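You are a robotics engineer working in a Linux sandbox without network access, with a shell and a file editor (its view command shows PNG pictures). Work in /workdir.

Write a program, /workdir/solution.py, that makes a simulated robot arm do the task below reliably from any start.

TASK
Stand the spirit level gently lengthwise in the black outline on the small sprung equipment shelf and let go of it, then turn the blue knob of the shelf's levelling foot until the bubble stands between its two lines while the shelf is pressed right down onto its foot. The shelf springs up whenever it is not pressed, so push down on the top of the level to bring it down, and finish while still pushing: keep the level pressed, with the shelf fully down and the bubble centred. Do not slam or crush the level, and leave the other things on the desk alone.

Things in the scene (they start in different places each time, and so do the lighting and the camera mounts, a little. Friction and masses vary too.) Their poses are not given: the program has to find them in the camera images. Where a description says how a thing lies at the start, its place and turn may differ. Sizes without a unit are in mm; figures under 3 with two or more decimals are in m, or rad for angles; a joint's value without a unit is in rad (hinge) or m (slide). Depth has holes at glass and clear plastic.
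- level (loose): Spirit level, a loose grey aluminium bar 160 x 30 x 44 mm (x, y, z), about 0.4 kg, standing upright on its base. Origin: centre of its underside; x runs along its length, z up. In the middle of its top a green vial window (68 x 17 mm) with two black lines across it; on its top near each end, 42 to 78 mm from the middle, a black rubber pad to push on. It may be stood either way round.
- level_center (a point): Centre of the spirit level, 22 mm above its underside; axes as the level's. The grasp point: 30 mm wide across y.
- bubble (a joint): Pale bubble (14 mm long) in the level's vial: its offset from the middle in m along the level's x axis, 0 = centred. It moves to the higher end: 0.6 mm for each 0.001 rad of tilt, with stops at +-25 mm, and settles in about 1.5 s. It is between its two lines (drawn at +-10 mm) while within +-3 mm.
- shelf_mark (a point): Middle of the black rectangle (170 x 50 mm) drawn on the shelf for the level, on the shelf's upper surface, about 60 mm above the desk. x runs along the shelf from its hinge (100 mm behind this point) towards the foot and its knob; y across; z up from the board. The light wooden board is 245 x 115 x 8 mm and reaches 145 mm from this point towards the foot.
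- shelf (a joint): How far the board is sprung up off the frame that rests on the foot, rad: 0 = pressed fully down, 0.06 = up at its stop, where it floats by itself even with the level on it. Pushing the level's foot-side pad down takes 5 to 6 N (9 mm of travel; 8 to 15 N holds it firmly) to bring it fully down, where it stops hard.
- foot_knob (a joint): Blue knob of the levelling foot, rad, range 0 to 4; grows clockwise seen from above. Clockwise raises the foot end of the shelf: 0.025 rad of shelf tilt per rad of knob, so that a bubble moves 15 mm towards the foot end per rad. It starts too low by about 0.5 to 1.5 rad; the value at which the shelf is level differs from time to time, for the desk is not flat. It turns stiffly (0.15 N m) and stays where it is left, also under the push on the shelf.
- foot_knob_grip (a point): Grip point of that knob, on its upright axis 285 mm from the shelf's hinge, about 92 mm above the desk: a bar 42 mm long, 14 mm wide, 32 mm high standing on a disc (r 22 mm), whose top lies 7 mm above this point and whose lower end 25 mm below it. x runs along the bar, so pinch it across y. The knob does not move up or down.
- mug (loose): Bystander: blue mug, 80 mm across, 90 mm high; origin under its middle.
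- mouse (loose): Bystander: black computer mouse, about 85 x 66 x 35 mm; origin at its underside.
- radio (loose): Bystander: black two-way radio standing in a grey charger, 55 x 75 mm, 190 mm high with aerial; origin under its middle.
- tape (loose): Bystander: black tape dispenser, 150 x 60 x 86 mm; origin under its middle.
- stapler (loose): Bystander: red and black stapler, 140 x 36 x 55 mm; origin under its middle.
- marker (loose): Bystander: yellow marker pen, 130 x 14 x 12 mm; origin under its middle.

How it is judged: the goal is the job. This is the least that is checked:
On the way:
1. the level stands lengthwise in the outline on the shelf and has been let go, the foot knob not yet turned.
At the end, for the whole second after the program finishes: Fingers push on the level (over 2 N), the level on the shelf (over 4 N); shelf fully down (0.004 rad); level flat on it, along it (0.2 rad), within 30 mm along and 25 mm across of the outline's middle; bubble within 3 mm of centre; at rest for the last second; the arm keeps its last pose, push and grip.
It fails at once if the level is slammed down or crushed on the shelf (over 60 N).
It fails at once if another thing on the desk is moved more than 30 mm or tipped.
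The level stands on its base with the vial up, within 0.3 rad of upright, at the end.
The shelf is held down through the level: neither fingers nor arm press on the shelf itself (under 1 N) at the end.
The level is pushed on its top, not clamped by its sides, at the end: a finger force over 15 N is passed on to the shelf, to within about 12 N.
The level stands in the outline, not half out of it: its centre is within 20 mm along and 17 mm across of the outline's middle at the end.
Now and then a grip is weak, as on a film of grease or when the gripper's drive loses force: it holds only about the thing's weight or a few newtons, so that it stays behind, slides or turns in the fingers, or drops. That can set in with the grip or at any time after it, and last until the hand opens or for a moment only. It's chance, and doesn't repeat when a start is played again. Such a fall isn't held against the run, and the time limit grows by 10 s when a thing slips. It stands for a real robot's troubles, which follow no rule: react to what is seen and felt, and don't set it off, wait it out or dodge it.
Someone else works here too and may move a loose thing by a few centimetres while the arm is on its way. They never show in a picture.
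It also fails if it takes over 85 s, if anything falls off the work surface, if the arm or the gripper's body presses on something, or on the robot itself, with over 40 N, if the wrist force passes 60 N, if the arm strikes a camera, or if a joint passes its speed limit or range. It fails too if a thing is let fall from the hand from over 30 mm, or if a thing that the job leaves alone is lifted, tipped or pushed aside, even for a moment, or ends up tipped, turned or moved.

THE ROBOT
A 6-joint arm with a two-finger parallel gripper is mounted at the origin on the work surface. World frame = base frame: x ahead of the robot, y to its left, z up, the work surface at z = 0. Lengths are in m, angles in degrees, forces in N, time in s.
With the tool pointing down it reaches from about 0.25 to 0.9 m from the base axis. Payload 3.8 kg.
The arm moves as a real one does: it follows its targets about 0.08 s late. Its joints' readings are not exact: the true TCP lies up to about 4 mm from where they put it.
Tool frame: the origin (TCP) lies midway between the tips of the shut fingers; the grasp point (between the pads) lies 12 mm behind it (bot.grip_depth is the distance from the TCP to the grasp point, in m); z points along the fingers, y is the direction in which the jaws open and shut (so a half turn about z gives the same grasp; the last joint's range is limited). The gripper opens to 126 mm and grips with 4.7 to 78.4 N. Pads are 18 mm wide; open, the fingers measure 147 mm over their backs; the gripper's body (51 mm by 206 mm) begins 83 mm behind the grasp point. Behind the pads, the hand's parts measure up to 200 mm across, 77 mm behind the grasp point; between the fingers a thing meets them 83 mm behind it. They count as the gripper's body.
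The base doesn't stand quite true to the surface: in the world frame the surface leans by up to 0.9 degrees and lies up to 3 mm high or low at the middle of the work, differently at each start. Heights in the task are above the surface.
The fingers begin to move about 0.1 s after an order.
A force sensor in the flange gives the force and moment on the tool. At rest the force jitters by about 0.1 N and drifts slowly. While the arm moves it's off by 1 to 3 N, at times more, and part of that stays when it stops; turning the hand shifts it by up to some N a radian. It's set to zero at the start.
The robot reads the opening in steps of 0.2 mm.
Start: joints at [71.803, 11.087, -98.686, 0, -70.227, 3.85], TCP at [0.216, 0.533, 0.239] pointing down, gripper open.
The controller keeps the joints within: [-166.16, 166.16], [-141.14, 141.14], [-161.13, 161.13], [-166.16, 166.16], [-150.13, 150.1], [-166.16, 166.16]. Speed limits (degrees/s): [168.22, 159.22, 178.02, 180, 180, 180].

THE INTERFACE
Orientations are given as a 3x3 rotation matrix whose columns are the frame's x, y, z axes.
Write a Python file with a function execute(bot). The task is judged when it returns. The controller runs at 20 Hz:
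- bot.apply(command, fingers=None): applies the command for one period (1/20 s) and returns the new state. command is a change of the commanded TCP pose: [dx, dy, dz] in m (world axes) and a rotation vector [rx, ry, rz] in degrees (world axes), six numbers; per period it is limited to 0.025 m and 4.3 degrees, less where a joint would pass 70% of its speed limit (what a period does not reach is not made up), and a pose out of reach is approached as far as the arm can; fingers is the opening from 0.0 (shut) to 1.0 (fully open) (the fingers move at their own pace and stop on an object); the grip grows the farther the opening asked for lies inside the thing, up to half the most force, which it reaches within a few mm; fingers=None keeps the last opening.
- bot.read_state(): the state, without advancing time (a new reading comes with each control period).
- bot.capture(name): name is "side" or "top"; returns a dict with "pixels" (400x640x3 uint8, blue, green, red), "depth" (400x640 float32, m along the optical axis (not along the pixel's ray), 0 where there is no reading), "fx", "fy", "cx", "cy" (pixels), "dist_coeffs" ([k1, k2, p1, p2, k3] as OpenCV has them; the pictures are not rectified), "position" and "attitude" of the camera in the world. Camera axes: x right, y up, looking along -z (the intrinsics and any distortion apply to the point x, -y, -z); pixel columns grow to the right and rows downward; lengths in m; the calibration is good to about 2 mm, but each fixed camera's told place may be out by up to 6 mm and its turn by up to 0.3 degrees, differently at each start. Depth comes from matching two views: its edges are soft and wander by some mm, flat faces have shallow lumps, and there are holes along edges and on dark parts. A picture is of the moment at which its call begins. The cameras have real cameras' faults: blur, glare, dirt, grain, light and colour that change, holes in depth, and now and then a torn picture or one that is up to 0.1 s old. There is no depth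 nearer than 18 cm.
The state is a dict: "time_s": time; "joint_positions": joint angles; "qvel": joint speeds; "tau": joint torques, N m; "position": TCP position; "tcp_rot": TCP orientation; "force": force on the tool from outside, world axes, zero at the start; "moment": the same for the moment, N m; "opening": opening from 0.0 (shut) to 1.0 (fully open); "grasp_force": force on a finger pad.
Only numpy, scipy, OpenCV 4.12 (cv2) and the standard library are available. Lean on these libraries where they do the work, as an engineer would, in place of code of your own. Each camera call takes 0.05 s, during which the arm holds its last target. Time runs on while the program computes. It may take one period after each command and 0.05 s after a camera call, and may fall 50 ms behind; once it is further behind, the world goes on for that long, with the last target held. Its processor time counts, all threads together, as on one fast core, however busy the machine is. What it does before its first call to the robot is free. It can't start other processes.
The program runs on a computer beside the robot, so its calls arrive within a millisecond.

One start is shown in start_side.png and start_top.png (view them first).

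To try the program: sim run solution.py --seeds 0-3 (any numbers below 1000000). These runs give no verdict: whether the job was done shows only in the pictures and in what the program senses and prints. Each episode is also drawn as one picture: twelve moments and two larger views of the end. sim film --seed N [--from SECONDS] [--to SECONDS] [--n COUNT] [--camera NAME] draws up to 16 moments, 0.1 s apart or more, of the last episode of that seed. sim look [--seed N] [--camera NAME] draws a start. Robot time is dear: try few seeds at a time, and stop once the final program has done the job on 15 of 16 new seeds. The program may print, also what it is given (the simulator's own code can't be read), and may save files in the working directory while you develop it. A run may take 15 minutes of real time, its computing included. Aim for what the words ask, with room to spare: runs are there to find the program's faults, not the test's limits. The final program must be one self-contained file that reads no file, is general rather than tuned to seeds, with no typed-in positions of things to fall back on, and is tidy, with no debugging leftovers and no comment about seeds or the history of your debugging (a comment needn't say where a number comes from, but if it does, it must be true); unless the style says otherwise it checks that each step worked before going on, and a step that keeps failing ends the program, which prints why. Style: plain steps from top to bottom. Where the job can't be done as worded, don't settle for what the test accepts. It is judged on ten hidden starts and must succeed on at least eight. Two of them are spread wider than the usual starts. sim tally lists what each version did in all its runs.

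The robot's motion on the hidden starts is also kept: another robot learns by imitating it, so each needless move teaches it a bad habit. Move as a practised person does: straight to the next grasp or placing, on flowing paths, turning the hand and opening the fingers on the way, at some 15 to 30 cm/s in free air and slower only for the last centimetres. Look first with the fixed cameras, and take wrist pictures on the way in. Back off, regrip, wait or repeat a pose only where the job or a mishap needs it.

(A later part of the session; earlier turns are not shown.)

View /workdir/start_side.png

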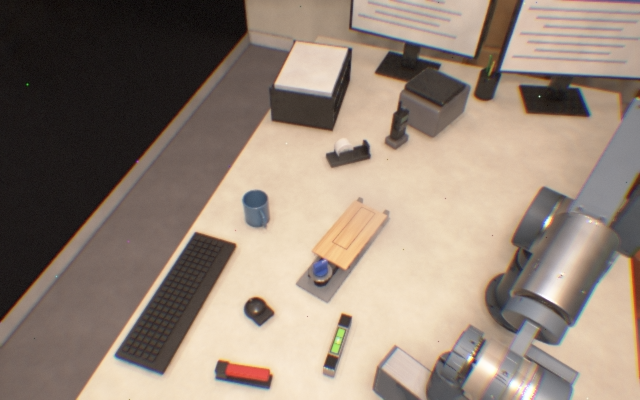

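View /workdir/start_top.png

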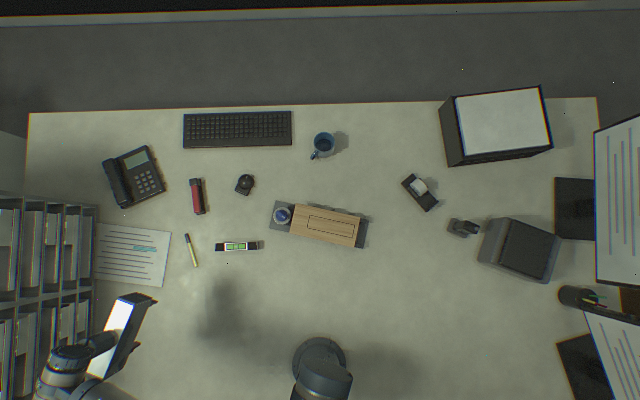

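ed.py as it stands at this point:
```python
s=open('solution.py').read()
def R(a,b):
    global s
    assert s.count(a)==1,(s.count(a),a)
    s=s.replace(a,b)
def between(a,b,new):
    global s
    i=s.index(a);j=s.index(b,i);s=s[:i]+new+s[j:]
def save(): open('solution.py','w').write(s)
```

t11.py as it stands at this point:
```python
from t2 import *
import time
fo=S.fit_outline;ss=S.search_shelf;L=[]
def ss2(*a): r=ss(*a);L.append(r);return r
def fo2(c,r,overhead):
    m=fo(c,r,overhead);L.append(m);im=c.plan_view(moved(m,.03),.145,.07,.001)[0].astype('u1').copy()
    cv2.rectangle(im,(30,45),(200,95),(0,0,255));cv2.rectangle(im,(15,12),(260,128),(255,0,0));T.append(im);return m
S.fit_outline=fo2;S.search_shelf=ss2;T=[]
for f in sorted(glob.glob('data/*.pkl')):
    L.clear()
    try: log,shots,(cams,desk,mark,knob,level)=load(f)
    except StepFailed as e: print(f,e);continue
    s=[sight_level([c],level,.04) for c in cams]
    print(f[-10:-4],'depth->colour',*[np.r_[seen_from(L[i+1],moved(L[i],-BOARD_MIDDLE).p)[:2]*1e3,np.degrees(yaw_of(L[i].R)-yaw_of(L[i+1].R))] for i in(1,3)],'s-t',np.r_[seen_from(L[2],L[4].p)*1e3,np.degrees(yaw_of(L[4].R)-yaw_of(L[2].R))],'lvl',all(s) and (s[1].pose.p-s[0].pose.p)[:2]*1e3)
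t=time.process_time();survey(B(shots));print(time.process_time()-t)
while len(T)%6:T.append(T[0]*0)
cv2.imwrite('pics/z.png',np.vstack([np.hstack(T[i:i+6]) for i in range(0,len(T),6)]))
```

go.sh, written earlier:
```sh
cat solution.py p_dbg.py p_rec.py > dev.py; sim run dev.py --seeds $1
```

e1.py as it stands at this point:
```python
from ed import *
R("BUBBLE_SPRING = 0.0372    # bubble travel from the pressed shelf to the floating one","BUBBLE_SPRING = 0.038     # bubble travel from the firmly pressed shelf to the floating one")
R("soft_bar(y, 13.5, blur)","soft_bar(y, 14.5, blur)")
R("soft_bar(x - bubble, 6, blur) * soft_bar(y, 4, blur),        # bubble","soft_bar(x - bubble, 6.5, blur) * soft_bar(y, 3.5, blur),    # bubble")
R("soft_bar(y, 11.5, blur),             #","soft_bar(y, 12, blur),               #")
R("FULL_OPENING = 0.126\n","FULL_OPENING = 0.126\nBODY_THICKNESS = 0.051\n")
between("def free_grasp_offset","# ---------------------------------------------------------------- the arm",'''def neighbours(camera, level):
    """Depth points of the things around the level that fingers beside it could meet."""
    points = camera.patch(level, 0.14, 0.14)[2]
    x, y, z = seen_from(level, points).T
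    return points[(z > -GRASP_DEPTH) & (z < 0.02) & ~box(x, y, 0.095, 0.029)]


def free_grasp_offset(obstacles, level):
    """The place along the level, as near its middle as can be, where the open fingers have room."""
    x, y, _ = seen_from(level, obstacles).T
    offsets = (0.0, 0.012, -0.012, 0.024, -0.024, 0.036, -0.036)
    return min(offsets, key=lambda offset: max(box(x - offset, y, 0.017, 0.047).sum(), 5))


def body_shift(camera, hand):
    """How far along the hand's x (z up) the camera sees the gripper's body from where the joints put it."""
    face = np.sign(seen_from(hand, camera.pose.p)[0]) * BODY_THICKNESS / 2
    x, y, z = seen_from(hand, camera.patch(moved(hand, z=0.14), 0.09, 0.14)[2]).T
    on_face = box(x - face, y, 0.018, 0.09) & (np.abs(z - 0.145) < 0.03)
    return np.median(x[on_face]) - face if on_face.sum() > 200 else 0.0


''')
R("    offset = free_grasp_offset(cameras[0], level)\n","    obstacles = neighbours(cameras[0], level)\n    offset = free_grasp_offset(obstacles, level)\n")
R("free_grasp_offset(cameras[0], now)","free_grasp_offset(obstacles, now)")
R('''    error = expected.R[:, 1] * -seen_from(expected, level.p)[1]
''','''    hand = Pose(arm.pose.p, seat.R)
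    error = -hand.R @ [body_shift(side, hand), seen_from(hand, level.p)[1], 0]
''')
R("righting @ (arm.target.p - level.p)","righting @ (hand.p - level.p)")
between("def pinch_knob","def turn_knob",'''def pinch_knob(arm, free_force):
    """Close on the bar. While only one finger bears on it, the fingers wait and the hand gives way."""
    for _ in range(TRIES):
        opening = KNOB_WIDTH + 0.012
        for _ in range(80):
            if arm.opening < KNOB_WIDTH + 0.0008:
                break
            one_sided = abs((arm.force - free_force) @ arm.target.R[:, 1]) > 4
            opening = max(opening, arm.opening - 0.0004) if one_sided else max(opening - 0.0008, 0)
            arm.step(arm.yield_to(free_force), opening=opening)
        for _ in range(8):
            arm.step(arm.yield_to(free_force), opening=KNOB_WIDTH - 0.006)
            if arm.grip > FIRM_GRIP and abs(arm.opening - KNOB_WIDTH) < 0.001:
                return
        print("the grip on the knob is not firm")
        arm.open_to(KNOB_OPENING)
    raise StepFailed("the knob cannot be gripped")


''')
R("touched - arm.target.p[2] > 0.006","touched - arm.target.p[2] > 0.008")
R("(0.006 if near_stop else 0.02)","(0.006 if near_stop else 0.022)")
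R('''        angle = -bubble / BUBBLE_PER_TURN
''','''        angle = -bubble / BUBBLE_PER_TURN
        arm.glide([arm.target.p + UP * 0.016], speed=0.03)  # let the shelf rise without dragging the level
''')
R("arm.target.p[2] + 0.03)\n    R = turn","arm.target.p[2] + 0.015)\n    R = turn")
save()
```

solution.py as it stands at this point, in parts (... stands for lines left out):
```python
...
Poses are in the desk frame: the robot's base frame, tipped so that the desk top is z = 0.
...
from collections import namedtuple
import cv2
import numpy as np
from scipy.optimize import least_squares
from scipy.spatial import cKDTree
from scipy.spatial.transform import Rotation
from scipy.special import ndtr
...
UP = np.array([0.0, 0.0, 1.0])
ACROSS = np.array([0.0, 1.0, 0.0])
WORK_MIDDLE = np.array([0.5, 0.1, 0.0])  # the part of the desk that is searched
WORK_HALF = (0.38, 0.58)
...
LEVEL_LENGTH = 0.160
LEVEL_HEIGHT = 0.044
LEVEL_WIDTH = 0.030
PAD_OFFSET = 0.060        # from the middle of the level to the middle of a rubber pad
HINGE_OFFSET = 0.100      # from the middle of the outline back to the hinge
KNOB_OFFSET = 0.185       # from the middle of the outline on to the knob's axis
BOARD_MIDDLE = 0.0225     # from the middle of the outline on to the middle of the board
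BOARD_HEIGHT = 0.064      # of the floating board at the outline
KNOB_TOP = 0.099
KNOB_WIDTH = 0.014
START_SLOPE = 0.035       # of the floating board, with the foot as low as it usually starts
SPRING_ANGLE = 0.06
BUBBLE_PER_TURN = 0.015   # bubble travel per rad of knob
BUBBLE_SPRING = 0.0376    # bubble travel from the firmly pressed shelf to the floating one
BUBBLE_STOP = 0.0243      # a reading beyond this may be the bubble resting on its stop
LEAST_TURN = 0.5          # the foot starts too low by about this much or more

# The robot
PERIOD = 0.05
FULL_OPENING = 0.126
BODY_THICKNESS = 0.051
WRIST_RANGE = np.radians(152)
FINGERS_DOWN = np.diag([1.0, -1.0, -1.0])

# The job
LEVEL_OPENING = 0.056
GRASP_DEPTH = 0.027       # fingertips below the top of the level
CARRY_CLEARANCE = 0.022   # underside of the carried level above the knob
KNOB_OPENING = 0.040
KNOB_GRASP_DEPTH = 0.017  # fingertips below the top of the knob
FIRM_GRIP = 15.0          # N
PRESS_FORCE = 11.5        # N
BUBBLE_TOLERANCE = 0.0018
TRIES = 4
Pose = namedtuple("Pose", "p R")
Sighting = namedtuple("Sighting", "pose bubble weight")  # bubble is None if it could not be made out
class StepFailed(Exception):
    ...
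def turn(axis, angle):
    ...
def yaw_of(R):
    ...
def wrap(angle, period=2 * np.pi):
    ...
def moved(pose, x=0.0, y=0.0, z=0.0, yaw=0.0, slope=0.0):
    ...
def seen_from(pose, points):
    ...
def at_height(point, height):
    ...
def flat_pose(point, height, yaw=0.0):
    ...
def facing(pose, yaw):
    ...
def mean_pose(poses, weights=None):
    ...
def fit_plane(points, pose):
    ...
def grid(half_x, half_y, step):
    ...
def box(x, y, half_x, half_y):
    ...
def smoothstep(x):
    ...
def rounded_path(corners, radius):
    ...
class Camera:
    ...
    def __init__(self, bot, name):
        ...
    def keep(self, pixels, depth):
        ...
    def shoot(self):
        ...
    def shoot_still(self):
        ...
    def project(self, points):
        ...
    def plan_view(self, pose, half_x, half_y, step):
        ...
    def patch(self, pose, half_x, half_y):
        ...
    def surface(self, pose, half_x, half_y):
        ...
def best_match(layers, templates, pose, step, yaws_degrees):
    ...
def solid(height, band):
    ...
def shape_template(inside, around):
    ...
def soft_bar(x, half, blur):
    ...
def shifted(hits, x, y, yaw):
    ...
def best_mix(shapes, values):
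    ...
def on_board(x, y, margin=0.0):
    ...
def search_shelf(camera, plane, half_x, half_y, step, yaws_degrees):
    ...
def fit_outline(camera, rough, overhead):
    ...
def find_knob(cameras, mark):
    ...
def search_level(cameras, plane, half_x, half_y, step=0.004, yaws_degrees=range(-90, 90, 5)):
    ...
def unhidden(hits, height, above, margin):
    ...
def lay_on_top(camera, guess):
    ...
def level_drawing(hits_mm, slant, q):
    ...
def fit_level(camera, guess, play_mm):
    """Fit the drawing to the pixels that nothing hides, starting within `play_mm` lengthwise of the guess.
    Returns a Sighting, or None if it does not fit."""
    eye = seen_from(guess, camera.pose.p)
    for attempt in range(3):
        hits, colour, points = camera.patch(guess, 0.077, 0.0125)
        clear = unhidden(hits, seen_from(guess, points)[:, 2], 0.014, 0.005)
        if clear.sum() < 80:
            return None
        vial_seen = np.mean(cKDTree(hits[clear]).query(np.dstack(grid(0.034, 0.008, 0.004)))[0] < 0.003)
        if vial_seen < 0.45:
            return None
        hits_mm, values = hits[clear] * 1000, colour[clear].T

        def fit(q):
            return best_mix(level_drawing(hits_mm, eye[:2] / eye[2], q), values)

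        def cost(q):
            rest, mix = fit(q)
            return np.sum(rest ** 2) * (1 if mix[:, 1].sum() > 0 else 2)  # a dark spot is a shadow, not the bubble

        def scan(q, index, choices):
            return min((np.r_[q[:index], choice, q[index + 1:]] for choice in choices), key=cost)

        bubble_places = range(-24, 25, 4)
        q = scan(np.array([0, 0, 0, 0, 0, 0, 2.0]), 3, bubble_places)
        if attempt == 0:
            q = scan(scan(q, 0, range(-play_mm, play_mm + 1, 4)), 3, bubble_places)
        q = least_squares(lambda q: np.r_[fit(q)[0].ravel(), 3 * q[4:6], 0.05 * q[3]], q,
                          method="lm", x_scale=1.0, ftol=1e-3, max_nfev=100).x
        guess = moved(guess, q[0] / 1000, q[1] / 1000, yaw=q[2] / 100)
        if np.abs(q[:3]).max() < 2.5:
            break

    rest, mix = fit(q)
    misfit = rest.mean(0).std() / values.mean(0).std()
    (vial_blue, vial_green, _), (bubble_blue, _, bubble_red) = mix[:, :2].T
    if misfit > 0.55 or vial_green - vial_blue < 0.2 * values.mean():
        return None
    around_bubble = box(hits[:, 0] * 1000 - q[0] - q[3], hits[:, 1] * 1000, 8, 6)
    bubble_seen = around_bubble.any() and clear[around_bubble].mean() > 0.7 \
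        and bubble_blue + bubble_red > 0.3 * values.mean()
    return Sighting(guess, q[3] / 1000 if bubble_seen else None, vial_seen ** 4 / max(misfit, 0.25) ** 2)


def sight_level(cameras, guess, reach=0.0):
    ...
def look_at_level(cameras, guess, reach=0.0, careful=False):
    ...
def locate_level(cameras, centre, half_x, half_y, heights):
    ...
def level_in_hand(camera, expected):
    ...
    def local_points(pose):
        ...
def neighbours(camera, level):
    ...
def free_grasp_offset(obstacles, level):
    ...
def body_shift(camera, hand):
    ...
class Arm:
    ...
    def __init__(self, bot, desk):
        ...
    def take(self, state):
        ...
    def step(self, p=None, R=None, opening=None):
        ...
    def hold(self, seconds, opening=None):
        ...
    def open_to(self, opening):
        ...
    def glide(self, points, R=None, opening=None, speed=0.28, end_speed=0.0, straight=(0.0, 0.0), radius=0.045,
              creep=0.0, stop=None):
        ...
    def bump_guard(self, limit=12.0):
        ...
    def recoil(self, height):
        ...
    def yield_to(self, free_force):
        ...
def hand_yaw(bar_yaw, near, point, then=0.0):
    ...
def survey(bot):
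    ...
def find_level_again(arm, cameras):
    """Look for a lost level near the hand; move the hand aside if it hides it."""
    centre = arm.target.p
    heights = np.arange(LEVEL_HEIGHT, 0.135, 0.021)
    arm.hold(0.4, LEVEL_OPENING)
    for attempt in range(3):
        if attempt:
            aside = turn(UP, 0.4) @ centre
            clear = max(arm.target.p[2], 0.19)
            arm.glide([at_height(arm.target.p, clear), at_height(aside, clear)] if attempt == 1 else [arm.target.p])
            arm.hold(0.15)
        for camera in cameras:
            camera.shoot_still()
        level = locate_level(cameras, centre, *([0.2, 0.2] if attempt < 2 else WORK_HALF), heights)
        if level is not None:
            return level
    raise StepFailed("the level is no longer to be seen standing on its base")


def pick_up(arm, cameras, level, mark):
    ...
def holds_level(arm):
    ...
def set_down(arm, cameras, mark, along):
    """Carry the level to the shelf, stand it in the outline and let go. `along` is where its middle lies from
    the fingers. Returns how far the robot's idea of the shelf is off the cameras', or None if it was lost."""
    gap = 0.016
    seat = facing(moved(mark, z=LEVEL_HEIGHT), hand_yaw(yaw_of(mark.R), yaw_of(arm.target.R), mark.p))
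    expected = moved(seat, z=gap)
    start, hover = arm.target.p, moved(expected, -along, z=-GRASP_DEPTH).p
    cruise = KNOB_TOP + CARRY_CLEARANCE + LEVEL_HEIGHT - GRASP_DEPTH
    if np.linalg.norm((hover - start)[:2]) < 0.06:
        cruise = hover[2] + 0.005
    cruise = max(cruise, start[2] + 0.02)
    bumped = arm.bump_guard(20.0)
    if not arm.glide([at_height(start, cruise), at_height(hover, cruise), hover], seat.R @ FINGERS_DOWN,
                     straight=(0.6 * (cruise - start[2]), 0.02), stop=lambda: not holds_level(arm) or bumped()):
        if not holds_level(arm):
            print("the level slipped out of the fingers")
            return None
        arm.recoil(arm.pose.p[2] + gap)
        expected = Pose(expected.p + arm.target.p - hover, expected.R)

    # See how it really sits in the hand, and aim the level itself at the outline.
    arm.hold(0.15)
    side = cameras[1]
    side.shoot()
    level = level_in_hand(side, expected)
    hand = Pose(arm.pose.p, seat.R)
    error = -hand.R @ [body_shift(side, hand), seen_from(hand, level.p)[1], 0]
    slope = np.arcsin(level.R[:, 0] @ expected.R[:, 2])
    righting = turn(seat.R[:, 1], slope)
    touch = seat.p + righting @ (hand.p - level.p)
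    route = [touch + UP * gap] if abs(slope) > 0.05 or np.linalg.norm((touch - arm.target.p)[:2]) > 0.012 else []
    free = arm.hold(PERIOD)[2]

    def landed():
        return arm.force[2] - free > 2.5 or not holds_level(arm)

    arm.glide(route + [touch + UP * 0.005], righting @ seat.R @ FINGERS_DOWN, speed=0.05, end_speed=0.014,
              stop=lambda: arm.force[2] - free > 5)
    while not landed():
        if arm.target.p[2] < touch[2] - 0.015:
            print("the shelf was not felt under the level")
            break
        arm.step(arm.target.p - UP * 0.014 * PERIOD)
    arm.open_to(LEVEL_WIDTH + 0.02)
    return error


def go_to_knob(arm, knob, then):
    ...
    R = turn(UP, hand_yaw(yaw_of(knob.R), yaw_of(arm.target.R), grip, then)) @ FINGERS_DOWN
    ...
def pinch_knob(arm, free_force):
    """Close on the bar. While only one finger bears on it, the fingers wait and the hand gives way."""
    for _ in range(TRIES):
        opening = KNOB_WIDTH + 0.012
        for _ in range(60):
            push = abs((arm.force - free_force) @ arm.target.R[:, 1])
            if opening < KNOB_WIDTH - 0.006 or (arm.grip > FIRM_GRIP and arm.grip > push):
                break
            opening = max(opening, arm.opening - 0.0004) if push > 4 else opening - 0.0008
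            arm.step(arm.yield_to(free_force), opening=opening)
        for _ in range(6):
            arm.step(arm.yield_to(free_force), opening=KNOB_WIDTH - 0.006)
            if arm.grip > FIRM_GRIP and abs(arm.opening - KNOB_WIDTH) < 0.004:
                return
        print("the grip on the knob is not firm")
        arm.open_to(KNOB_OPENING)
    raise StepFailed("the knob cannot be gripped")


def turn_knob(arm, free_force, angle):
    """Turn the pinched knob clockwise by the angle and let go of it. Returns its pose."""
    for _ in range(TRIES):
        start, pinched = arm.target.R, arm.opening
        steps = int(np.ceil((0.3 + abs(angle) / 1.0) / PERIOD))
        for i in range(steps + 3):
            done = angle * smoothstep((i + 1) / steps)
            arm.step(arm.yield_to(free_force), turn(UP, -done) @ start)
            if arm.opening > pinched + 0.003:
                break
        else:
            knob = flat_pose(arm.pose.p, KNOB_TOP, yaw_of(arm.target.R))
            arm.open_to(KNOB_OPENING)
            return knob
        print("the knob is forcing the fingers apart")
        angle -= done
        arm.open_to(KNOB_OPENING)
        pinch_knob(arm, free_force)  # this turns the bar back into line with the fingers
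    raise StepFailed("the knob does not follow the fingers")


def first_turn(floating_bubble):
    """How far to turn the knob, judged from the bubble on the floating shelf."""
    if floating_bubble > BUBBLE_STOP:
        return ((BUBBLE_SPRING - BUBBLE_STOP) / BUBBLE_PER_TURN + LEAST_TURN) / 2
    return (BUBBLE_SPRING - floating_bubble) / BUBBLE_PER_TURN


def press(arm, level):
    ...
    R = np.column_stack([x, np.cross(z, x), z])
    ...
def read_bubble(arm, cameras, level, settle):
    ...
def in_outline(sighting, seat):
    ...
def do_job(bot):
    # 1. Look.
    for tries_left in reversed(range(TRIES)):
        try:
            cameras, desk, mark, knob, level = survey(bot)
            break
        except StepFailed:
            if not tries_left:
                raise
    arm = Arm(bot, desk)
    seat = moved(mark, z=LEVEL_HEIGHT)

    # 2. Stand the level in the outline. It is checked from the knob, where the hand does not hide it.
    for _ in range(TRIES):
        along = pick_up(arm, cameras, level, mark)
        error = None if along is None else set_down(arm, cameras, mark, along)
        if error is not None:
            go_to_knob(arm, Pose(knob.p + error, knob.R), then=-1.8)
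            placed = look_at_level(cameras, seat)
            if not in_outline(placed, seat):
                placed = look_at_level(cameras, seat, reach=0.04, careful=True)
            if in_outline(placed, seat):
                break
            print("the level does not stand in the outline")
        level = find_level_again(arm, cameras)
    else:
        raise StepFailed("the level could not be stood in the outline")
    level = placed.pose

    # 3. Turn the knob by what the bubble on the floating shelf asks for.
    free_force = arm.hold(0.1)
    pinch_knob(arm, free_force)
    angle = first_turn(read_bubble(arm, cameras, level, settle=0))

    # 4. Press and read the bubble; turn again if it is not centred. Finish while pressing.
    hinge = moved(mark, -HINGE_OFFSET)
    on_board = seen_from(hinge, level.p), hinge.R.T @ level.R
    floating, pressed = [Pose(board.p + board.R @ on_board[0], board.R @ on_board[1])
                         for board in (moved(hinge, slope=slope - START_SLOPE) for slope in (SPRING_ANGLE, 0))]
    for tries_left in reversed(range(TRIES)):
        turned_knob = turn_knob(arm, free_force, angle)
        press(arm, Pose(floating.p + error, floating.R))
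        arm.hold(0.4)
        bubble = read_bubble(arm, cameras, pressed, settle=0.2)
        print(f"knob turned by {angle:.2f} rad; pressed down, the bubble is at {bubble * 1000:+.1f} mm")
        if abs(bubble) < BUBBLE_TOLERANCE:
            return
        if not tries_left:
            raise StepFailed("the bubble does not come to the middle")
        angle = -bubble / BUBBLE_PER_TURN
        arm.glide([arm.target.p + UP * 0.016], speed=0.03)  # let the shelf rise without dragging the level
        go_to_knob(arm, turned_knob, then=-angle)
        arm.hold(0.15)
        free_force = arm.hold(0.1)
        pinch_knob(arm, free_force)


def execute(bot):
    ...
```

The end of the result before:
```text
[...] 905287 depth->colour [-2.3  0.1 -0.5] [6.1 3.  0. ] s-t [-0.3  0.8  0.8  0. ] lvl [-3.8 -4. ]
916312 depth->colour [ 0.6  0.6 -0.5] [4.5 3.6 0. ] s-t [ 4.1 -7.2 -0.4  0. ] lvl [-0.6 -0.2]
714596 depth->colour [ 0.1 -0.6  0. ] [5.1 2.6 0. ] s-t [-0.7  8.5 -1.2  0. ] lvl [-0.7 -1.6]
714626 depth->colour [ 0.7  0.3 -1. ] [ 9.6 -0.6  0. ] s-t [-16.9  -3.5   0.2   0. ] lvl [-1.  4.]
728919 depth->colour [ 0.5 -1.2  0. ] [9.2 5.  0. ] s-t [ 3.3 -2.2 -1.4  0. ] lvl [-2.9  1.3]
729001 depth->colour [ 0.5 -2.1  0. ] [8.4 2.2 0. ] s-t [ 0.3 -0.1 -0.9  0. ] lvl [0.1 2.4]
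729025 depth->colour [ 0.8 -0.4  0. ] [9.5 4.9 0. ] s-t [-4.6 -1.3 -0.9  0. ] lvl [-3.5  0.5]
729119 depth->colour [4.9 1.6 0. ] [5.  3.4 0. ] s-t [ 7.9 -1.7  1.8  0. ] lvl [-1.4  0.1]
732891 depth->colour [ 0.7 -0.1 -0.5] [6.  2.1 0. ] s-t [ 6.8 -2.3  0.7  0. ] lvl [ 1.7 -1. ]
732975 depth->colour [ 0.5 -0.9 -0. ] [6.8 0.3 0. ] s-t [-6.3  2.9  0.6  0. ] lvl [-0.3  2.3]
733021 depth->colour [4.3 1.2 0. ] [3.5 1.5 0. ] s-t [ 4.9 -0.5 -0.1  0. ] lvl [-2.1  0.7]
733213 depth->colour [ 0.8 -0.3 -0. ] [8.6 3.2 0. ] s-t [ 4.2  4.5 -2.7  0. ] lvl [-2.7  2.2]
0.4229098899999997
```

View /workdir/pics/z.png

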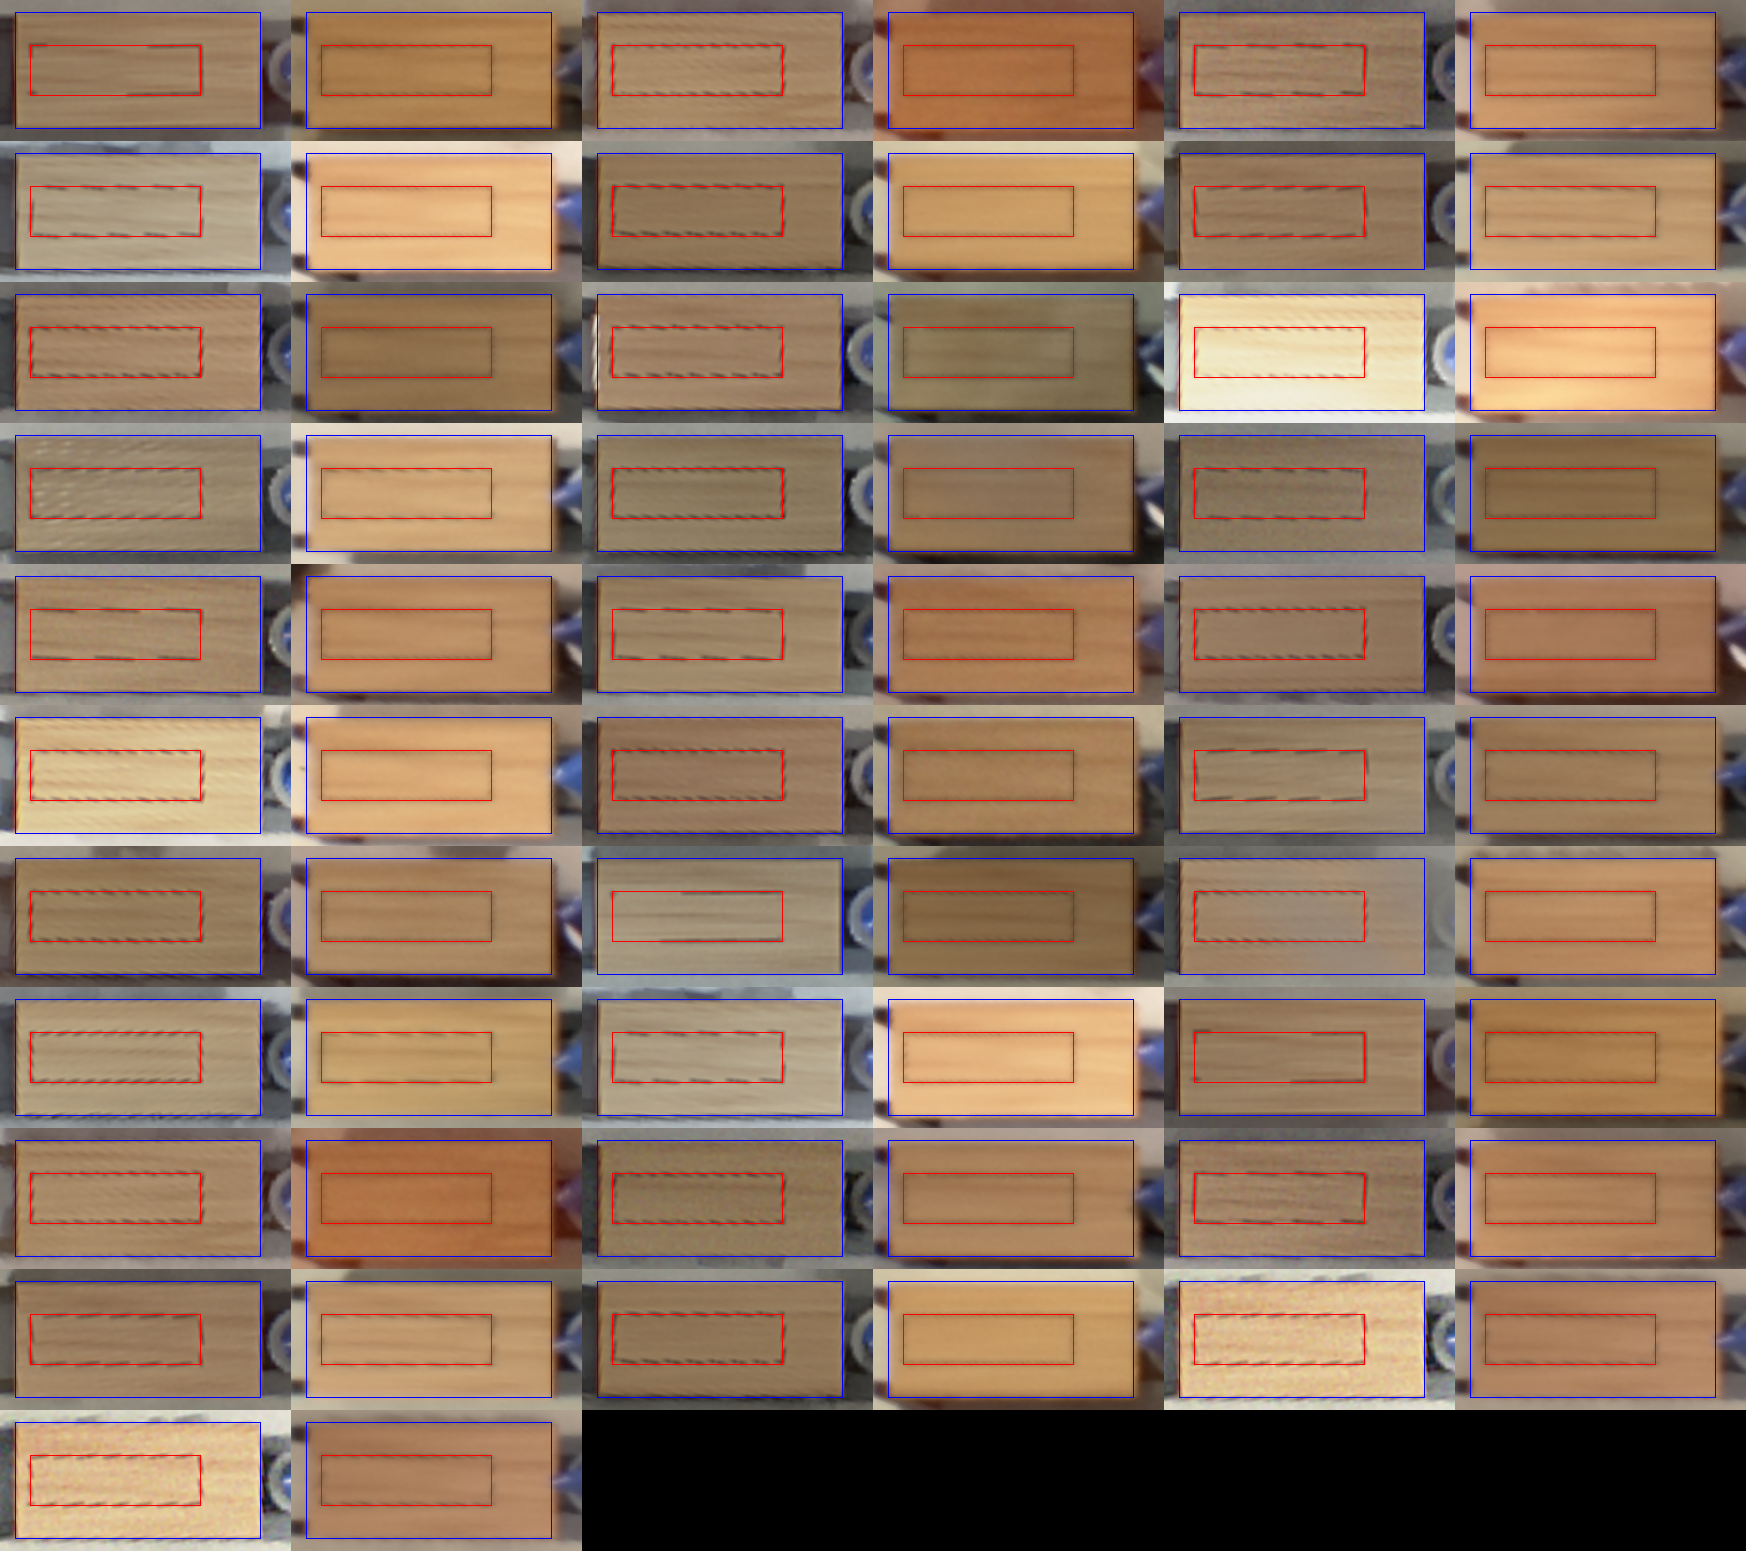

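```bash
cd /workdir; cat > e8.py <<'E'
from ed import *
R("    board, _ = best_match([lines, wood], templates, board, step, np.arange","    templates = [cv2.GaussianBlur(template, (0, 0), 1) for template in templates]\n    board, _ = best_match([lines, wood], templates, board, step, np.arange")
save()
E
python3 e8.py; python3 t11.py | awk '{print}' | cut -c1-120 | head -12
cat > f.sh <<'E'
grep -v -e drawn -e printed -e pinch_knob -e turn_knob -e 'press None' -e pick_up| cut -c1-170
E
sh go.sh 16,20 | sh f.sh
cat > p_inj.py <<'E'

_ex0=execute
def execute(bot):
    class W:
        grip_depth=bot.grip_depth; n=0; t=0; last=None; when=None
        def read_state(s): return bot.read_state()
        def capture(s,n): return bot.capture(n)
        def apply(s,c,f=None):
            st=bot.read_state()
            if f is not None: s.last=f
            if st['grasp_force']>30 or s.n: s.n+=1
            if s.n==1: s.when=WHEN
            if s.when and s.when<=s.n<s.when+6 and s.last<.2: f=0.0315/.126
            elif s.when and s.n==s.when+6: f=s.last
            if s.n==s.when: print('INJECT at',st['position'])
            return bot.apply(c,f)
    _ex0(W())
E
for a in "17 10" "19 22" "21 33"; do set -- $a; (cat solution.py p_dbg.py; echo WHEN=$2; cat p_inj.py) > inj.py; sim run inj.py --seeds $1 | grep -v -e printed -e pinch_knob -e turn_knob -e 'press None' | cut -c1-170; done
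```

```text
441194 depth->colour [ 0.6 -2.6  1.5] [7.2 2.2 0. ] s-t [ 1.6 -0.1 -0.7  0. ] lvl [0.3 1. ]
444349 depth->colour [-1.6 -0.3  0. ] [8.3 4.9 0. ] s-t [-5.8 -1.3 -0.9  0. ] lvl [-3.2  1.7]
444372 depth->colour [ 0.7 -0.1 -0.5] [6.  2.1 0. ] s-t [ 6.7 -2.2  0.4  0. ] lvl [ 1.7 -1.1]
444619 depth->colour [ 0.5 -1.2  0. ] [9.2 5.  0. ] s-t [ 3.3 -2.2 -1.9  0. ] lvl [-2.7  1.2]
455305 depth->colour [-0.4  1.2  0. ] [3.5 1.5 0. ] s-t [ 4.1 -0.3 -0.3  0. ] lvl [-1.8  1.3]
465353 depth->colour [ 0.5 -0.9 -0. ] [6.8 0.3 0. ] s-t [-6.3  2.9  0.2  0. ] lvl [-0.3  2.3]
711438 depth->colour [-3.   0.7  0. ] [4.4 2.4 0. ] s-t [4.6 2.4 0.4 0. ] lvl [-1.9  0.7]
716810 depth->colour [-3.4  1.  -0.5] [2.7 4.9 0. ] s-t [-2.  -3.9 -0.2  0. ] lvl [-3.2 -0.4]
718908 depth->colour [ 0.7 -0.9  1.5] [4.3 0.4 0. ] s-t [  4.4 -12.6   1.1   0. ] lvl [-1.  -0.2]
728691 depth->colour [ 3.6 -1.   1.5] [7.7 0.7 0. ] s-t [-4.3 -5.1 -0.4  0. ] lvl [ 0.5 -0.8]
732463 depth->colour [-1.9 -0.6  1. ] [5.3 3.9 0.6] s-t [ 0.8  3.9  1.7 -0.6] lvl [ 0.5 -2. ]
764448 depth->colour [ 2.7 -2.5  1. ] [7.8 0.5 0. ] s-t [-9.1 13.4 -1.1  0. ] lvl [1.  0.7]
seed 16: ran (18.08 s, 0.33 s of it while the program computed)
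  peaks (forces smoothed over 0.04 s; joint_speed as a share of its limit): {'wrist_N': 10.9, 'joint_speed': 0.36}; upsets: ['level was moved 20 mm at 1.3 s']
    0.6 sight_level S([375.6 285.   44. ] y-89.3 s-0.0 b=0.4 w=16.0) t:0.6/16 s:0.3/16
    0.6 survey [500.  100.    0.1] y-0.0 s-0.1 | [ 599.2 -242.3   63.6] y85.5 s2.0 | [613.7 -58.   99. ] y72.4 s0.0 | [375.6 285.   44. ] y-89.3 s-0.0 
    the level has been moved
    6.9 level_in_hand [ 598.5 -240.4  127.7] y85.9 s2.0 
    8.0 set_down [1.7 8.  0.3] 
    9.9 sight_level S([ 599.  -244.4  107.6] y85.4 s2.0 b=21.3 w=16.0) s:None/15 t:21.3/16 s:None/3 rel [-0.6  0.   0. ]
    11.0 sight_level S([ 599.  -244.3  107.6] y85.2 s2.0 b=21.1 w=16.0) t:21.1/16 s:None/2 rel [-0.5 -0.   0. ]
    16.1 sight_level S([ 599.  -246.8  104.2] y85.1 s-0.0 b=1.0 w=16.0) t:0.6/16 s:1.6/12 rel [-3.1 -0.2 -3.4]
    16.4 sight_level S([ 598.9 -246.7  104.2] y85.1 s-0.0 b=0.2 w=16.0) t:-0.1/16 s:0.5/13 rel [-3.  -0.1 -3.4]
    16.7 sight_level S([ 599.  -246.8  104.2] y85.1 s-0.0 b=0.2 w=16.0) t:-0.3/16 s:0.9/11 rel [-3.1 -0.2 -3.4]
    knob turned by 1.10 rad; pressed down, the bubble is at +0.2 mm
    done: the shelf is held down and the bubble is centred
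    /workdir/data/run_218065166.pkl
seed 20: ran (18.19 s, 0.34 s of it while the program computed)
  peaks (forces smoothed over 0.04 s; joint_speed as a share of its limit): {'wrist_N': 16.76, 'joint_speed': 0.59}; upsets: ['level was moved 26 mm at 1.2 s']
    0.6 sight_level S([395.4 318.6  44. ] y-85.3 s-0.0 b=1.2 w=16.0) t:1.0/16 s:1.3/16
    0.6 survey [500.  100.    0.7] y0.0 s0.4 | [528.2 -85.5  64.5] y90.5 s2.0 | [526.6  99.4  99. ] y58.1 s0.0 | [395.4 318.6  44. ] y-85.3 s-0.0 
    the level has been moved
    6.5 level_in_hand [528.9 -84.8 125.8] y90.2 s2.0 
    7.7 set_down [-1.   2.2  0.1] 
    9.6 sight_level S([528.8 -87.  108.4] y90.9 s2.0 b=21.3 w=16.0) s:-13.4/7 t:21.3/16 s:- rel [-0.  -0.6 -0. ]
    11.0 sight_level S([528.8 -87.  108.4] y90.5 s2.0 b=21.2 w=16.0) t:21.2/16 s:- rel [ 0.  -0.6 -0. ]
    16.2 sight_level S([528.6 -88.5 105. ] y90.4 s-0.0 b=2.3 w=16.0) t:2.9/16 s:0.7/7 rel [-1.6 -0.4 -3.4]
    16.5 sight_level S([528.6 -88.5 105. ] y90.4 s-0.0 b=0.8 w=16.0) t:1.3/16 s:-0.3/7 rel [-1.6 -0.4 -3.4]
    16.8 sight_level S([528.7 -88.6 105. ] y90.4 s-0.0 b=0.7 w=16.0) t:1.2/16 s:-0.6/5 rel [-1.7 -0.5 -3.4]
    knob turned by 1.09 rad; pressed down, the bubble is at +0.8 mm
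    done: the shelf is held down and the bubble is centred
    /workdir/data/run_218064882.pkl
2 run
seed 17: ran (22.52 s, 0.68 s of it while the program computed)
  peaks (forces smoothed over 0.04 s; joint_speed as a share of its limit): {'wrist_N': 22.57, 'joint_speed': 0.57}
    0.7 sight_level S([400.3 309.5  44. ] y33.2 s0.0 b=-0.2 w=16.0) t:-0.7/16 s:0.2/16
    0.7 survey [500.  100.    2.4] y-0.0 s0.2 | [ 634.9 -144.2   63.4] y86.0 s2.0 | [647.8  40.3  99. ] y54.2 s0.0 | [400.3 309.5  44. ] y33.2 s0.0 
    3.7 pick_up 0.0 
    INJECT at [0.4 0.3 0.1]
    the level slipped out of the fingers
    4.7 set_down None 
    5.6 sight_level S([388.8 327.2  44. ] y35.0 s0.0 b=-0.6 w=16.0) t:- s:-0.6/16
    5.6 find_level_again [388.8 327.2  44. ] y35.0 s0.0 
    7.9 pick_up 0.0 
    11.0 level_in_hand [ 631.2 -139.4  123.1] y87.1 s2.0 
    12.2 set_down [ 4.4 -2.8 -0.1] 
    14.0 sight_level S([ 635.4 -143.8  107.4] y86.4 s2.0 b=18.3 w=16.0) s:26.7/7 t:18.5/16 s:18.2/16 rel [ 2.  -0.5  0. ]
    15.4 sight_level S([ 635.4 -143.6  107.4] y86.4 s2.0 b=18.2 w=16.0) t:18.4/16 s:18.0/16 rel [ 2.2 -0.5  0. ]
    20.9 sight_level S([ 635.6 -145.9  103.9] y86.1 s0.0 b=1.0 w=16.0) t:1.8/16 s:0.0/12 rel [-0.2 -0.8 -3.5]
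    21.2 sight_level S([ 635.6 -145.9  103.9] y86.1 s0.0 b=0.8 w=16.0) t:1.4/16 s:-0.1/11 rel [-0.3 -0.8 -3.5]
    knob turned by 1.29 rad; pressed down, the bubble is at +0.9 mm
    done: the shelf is held down and the bubble is centred
seed 17 drawn, picture: /workdir/pics/film_38_17.png
1 run
seed 19: ran (22.54 s, 0.79 s of it while the program computed)
  peaks (forces smoothed over 0.04 s; joint_speed as a share of its limit): {'wrist_N': 9.84, 'joint_speed': 0.48}
    0.6 sight_level S([535.1 315.5  44. ] y20.1 s0.0 b=0.1 w=16.0) t:-0.3/16 s:0.5/16
    0.6 survey [500. 100.   1.] y-0.0 s0.5 | [ 556.9 -174.4   63.3] y77.6 s2.0 | [596.6   6.2  99. ] y54.9 s0.0 | [535.1 315.5  44. ] y20.1 s0.0 
    4.0 pick_up 0.0 
    INJECT at [0.5 0.2 0.1]
    the level slipped out of the fingers
    5.5 set_down None 
    6.5 sight_level None t:- s:-
    6.7 sight_level S([551.4 141.7  44. ] y38.0 s0.0 b=4.8 w=16.0) t:- s:4.8/16
    6.7 find_level_again [551.4 141.7  44. ] y38.0 s0.0 
    8.9 pick_up 0.0 
    11.3 level_in_hand [ 560.2 -175.   122. ] y79.6 s2.0 
    12.4 set_down [-4.3 -4.5 -0.2] 
    14.3 sight_level S([ 557.2 -175.1  107.3] y77.7 s2.0 b=24.1 w=16.0) s:23.3/4 t:23.8/16 s:24.5/10 rel [ 0.9 -0.5 -0. ]
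    15.4 sight_level S([ 557.6 -175.1  107.3] y78.0 s2.0 b=23.7 w=16.0) t:23.9/16 s:23.3/8 rel [ 1.  -0.8 -0. ]
    20.6 sight_level S([ 557.1 -176.1  103.8] y78.2 s0.0 b=1.3 w=16.0) t:1.4/16 s:1.1/11 rel [-0.2 -0.5 -3.5]
    20.9 sight_level S([ 557.  -176.   103.8] y78.2 s0.0 b=0.6 w=16.0) t:0.7/16 s:0.6/13 rel [-0.1 -0.4 -3.5]
    21.2 sight_level S([ 556.9 -176.1  103.8] y78.3 s0.0 b=0.8 w=16.0) t:0.6/16 s:0.9/13 rel [-0.3 -0.4 -3.5]
    knob turned by 0.93 rad; pressed down, the bubble is at +0.7 mm
    done: the shelf is held down and the bubble is centred
seed 19 drawn, picture: /workdir/pics/film_39_19.png
1 run
seed 21: ran (23.8 s, 0.8 s of it while the program computed)
  peaks (forces smoothed over 0.04 s; joint_speed as a share of its limit): {'wrist_N': 19.99, 'joint_speed': 0.45}
    0.6 sight_level S([508.6 218.1  44. ] y41.5 s0.0 b=0.2 w=16.0) t:-0.1/13 s:0.5/16
    0.6 survey [500.  100.   -0.5] y-0.0 s-0.6 | [ 576.8 -138.1   63.6] y76.0 s2.0 | [621.6  41.3  99. ] y53.8 s0.0 | [508.6 218.1  44. ] y41.5 s0.0 
    4.1 pick_up 0.0 
    the level slipped out of the fingers
    4.6 set_down None 
    5.4 sight_level None t:- s:-
    5.6 sight_level None t:- s:-
    INJECT at [0.5 0.2 0.2]
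    7.8 sight_level S([507.  218.1  44. ] y41.9 s0.0 b=0.1 w=16.0) t:0.1/16 s:None/1
    7.8 find_level_again [507.  218.1  44. ] y41.9 s0.0 
    10.6 pick_up 0.0 
    13.1 level_in_hand [ 573.9 -136.2  126. ] y75.4 s2.0 
    14.1 set_down [ 3.2 -0.7  0. ] 
    15.9 sight_level S([ 578.9 -142.2  107.5] y76.0 s2.0 b=24.7 w=16.0) s:None/6 t:24.4/16 s:25.0/16 rel [-2. -3.  0.]
    17.4 sight_level S([ 579.1 -141.7  107.5] y76.4 s2.0 b=23.8 w=16.0) t:24.1/16 s:23.5/13 rel [-1.5 -3.   0. ]
    22.2 sight_level S([ 578.9 -143.4  104.1] y76.4 s0.0 b=0.0 w=16.0) t:1.2/16 s:-1.4/13 rel [-3.3 -3.3 -3.4]
    22.5 sight_level S([ 579.  -143.5  104.1] y76.3 s0.0 b=-0.4 w=16.0) t:0.3/16 s:-1.3/12 rel [-3.3 -3.4 -3.4]
    knob turned by 0.92 rad; pressed down, the bubble is at -0.2 mm
    done: the shelf is held down and the bubble is centred
seed 21 drawn, picture: /workdir/pics/film_40_21.png
1 run
```

```bash
cd /workdir; cat > e9.py <<'E'
from ed import *
R("BUBBLE_SPRING = 0.0376 ","BUBBLE_SPRING = 0.0372 ")
R("LEAST_TURN = 0.5          # the foot starts too low by about this much or more","BLIND_TURN = 0.7          # middle of the turns, 0.5 to 0.9, that can be due when the floating bubble is on its stop")
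R("        return ((BUBBLE_SPRING - BUBBLE_STOP) / BUBBLE_PER_TURN + LEAST_TURN) / 2","        return BLIND_TURN")
R("GRASP_DEPTH = 0.027 ","GRASP_DEPTH = 0.025 ")
R("    return Sighting(guess, q[3] / 1000 if bubble_seen else None, vial_seen ** 4 / max(misfit, 0.25) ** 2)","    weight = vial_seen ** 4 / max(misfit, 0.25) ** 2 / np.hypot(q[6], 1.0)  # whole, well fitting and sharp\n    return Sighting(guess, q[3] / 1000 if bubble_seen else None, weight)")
R('''            print("the level slipped out of the fingers")
''','''            print("the level slipped out of the fingers")
            arm.open_to(LEVEL_OPENING)
''')
R("    arm.hold(0.4, LEVEL_OPENING)\n","    arm.hold(0.2)\n")
R('''            print("the level does not stand in the outline")
''','''            print("the level does not stand in the outline")
        elif along is not None and np.linalg.norm((arm.pose.p - level.p)[:2]) < 0.04:
            continue  # it stayed behind, under the hand
''')
R("    for _ in range(TRIES):\n        along = pick_up","    for _ in range(TRIES + 1):\n        along = pick_up")
save()
E
python3 e9.py
for a in "21 34" "22 50" "23 47"; do set -- $a; (cat solution.py p_dbg.py; echo WHEN=$2; cat p_inj.py | sed "s/st\['position'\])/st['position']*1e3)/") > inj.py; sim run inj.py --seeds $1 | grep -v -e printed -e pinch_knob -e turn_knob -e 'press None' | cut -c1-170; done
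```

```text
seed 21: ran (21.35 s, 0.75 s of it while the program computed)
  peaks (forces smoothed over 0.04 s; joint_speed as a share of its limit): {'wrist_N': 28.19, 'joint_speed': 0.45}
    0.6 sight_level S([508.9 217.8  44. ] y41.4 s0.0 b=0.2 w=9.1) t:-0.1/9 s:0.5/6
    0.6 survey [500.  100.   -0.5] y-0.0 s-0.6 | [ 576.8 -138.1   63.6] y76.0 s2.0 | [621.6  41.3  99. ] y53.8 s0.0 | [508.9 217.8  44. ] y41.4 s0.0 
    4.1 pick_up 0.0 
    INJECT at [557.4 -27.5 142.6]
    the level slipped out of the fingers
    6.5 set_down None 
    7.2 sight_level None t:- s:-
    7.4 sight_level S([554.7 -94.9  98.9] y69.2 s0.0 b=-1.0 w=4.6) t:- s:-1.0/5 rel [ 37.8  31.9 -10. ]
    7.4 find_level_again [554.7 -94.9  98.9] y69.2 s0.0 
    9.4 pick_up 0.0 
    10.3 level_in_hand [ 578.9 -137.5  133.9] y76.0 s2.0 
    11.5 set_down [-1.8 -0.2 -0. ] 
    13.5 sight_level S([ 573.6 -141.7  107.5] y74.4 s2.0 b=23.8 w=13.8) s:33.2/1 t:24.4/14 s:22.2/5 rel [-2.7  2.3  0. ]
    14.7 sight_level S([ 573.5 -141.7  107.5] y74.4 s2.0 b=24.0 w=14.0) t:24.3/14 s:23.4/6 rel [-2.8  2.4  0. ]
    19.4 sight_level S([ 573.4 -143.3  104.1] y74.6 s0.0 b=0.5 w=9.2) t:1.0/9 s:-1.2/3 rel [-4.4  2.1 -3.3]
    19.8 sight_level S([ 573.4 -143.4  104.1] y74.7 s0.0 b=-0.6 w=9.1) t:-0.4/9 s:-1.1/2 rel [-4.5  2.  -3.3]
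    20.1 sight_level S([ 573.5 -143.3  104.1] y74.6 s0.0 b=-0.6 w=11.2) t:-0.4/11 s:-1.8/3 rel [-4.5  2.  -3.3]
    knob turned by 0.88 rad; pressed down, the bubble is at -0.6 mm
    done: the shelf is held down and the bubble is centred
seed 21 drawn, picture: /workdir/pics/film_41_21.png
1 run
seed 22: ran (17.74 s, 2.64 s of it while the program computed)
  peaks (forces smoothed over 0.04 s; joint_speed as a share of its limit): {'wrist_N': 34.75, 'joint_speed': 0.43}
    0.6 sight_level S([515.6 391.5  44. ] y27.9 s0.0 b=0.6 w=10.5) t:0.8/10 s:0.3/7
    0.6 survey [500.  100.   -0.8] y-0.0 s-0.4 | [ 577.9 -144.6   62.9] y94.0 s2.0 | [565.   39.8  99. ] y78.9 s0.0 | [515.6 391.5  44. ] y27.9 s0.0 
    3.7 pick_up 0.0 
    INJECT at [571.3 -77.1 143.2]
    the level slipped out of the fingers
    7.0 set_down None 
    7.6 sight_level None t:- s:-
    7.8 sight_level S([ 593.8 -135.3  106.7] y-93.6 s-0.0 b=-14.5 w=0.8) t:- s:-14.5/1 rel [  9.8 -16.5  -0.5]
    7.8 find_level_again [ 593.8 -135.3  106.7] y-93.6 s-0.0 
    the level has been moved
    the grip on the level is not firm
    the grip on the level is not firm
    11.5 pick_up None 
    12.3 sight_level None t:- s:-
    12.5 sight_level None t:- s:-
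    14.8 sight_level None t:- s:-
    15.1 sight_level None t:- s:-
    15.9 sight_level None t:- s:-
    16.4 sight_level None t:- s:-
    giving up: the level is no longer to be seen standing on its base
seed 22 drawn, picture: /workdir/pics/film_42_22.png
1 run
seed 23: ran (22.1 s, 0.75 s of it while the program computed)
  peaks (forces smoothed over 0.04 s; joint_speed as a share of its limit): {'wrist_N': 19.03, 'joint_speed': 0.55}; upsets: ['level was moved 27 mm at 1.0 s']
    0.6 sight_level S([395.9 437.4  44. ] y-21.0 s-0.0 b=0.9 w=10.3) t:0.9/10 s:1.0/7
    0.6 survey [500.  100.   -1.9] y0.0 s0.3 | [650.6 -44.3  64.1] y78.5 s2.0 | [687.4 136.9  99. ] y47.3 s0.0 | [395.9 437.4  44. ] y-21.0 s-0.0 
    the level has been moved
    3.9 pick_up 0.0 
    INJECT at [602.6  53.1 143.7]
    the level slipped out of the fingers
    7.0 set_down None 
    7.7 sight_level None t:- s:-
    7.9 sight_level S([615.9 -10.4 104.4] y75.5 s0.0 b=8.1 w=2.1) t:- s:8.1/2 rel [27.6 40.7 -4.6]
    7.9 find_level_again [615.9 -10.4 104.4] y75.5 s0.0 
    10.0 pick_up 0.0 
    10.9 level_in_hand [652.  -49.3 130.1] y76.9 s2.0 
    11.9 set_down [-0.7  4.   0.1] 
    13.8 sight_level S([649.8 -43.6 108.1] y78.0 s2.0 b=22.3 w=13.2) s:None/0 t:22.3/13 s:22.4/7 rel [2.1 0.9 0. ]
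    15.1 sight_level S([649.7 -43.4 108.1] y77.7 s2.0 b=22.2 w=14.2) t:22.3/14 s:22.0/7 rel [ 2.2  1.  -0. ]
    20.2 sight_level S([649.3 -45.2 104.6] y78.2 s0.0 b=1.3 w=11.9) t:1.3/12 s:1.1/5 rel [ 0.2  1.1 -3.5]
    20.5 sight_level S([649.3 -45.3 104.6] y78.2 s0.0 b=0.3 w=11.9) t:0.3/12 s:0.2/4 rel [ 0.2  1.1 -3.5]
    20.8 sight_level S([649.3 -45.2 104.6] y78.4 s-0.0 b=0.3 w=11.9) t:0.3/12 s:0.3/6 rel [ 0.2  1.  -3.5]
    knob turned by 1.00 rad; pressed down, the bubble is at +0.3 mm
    done: the shelf is held down and the bubble is centred
seed 23 drawn, picture: /workdir/pics/film_43_23.png
1 run
```

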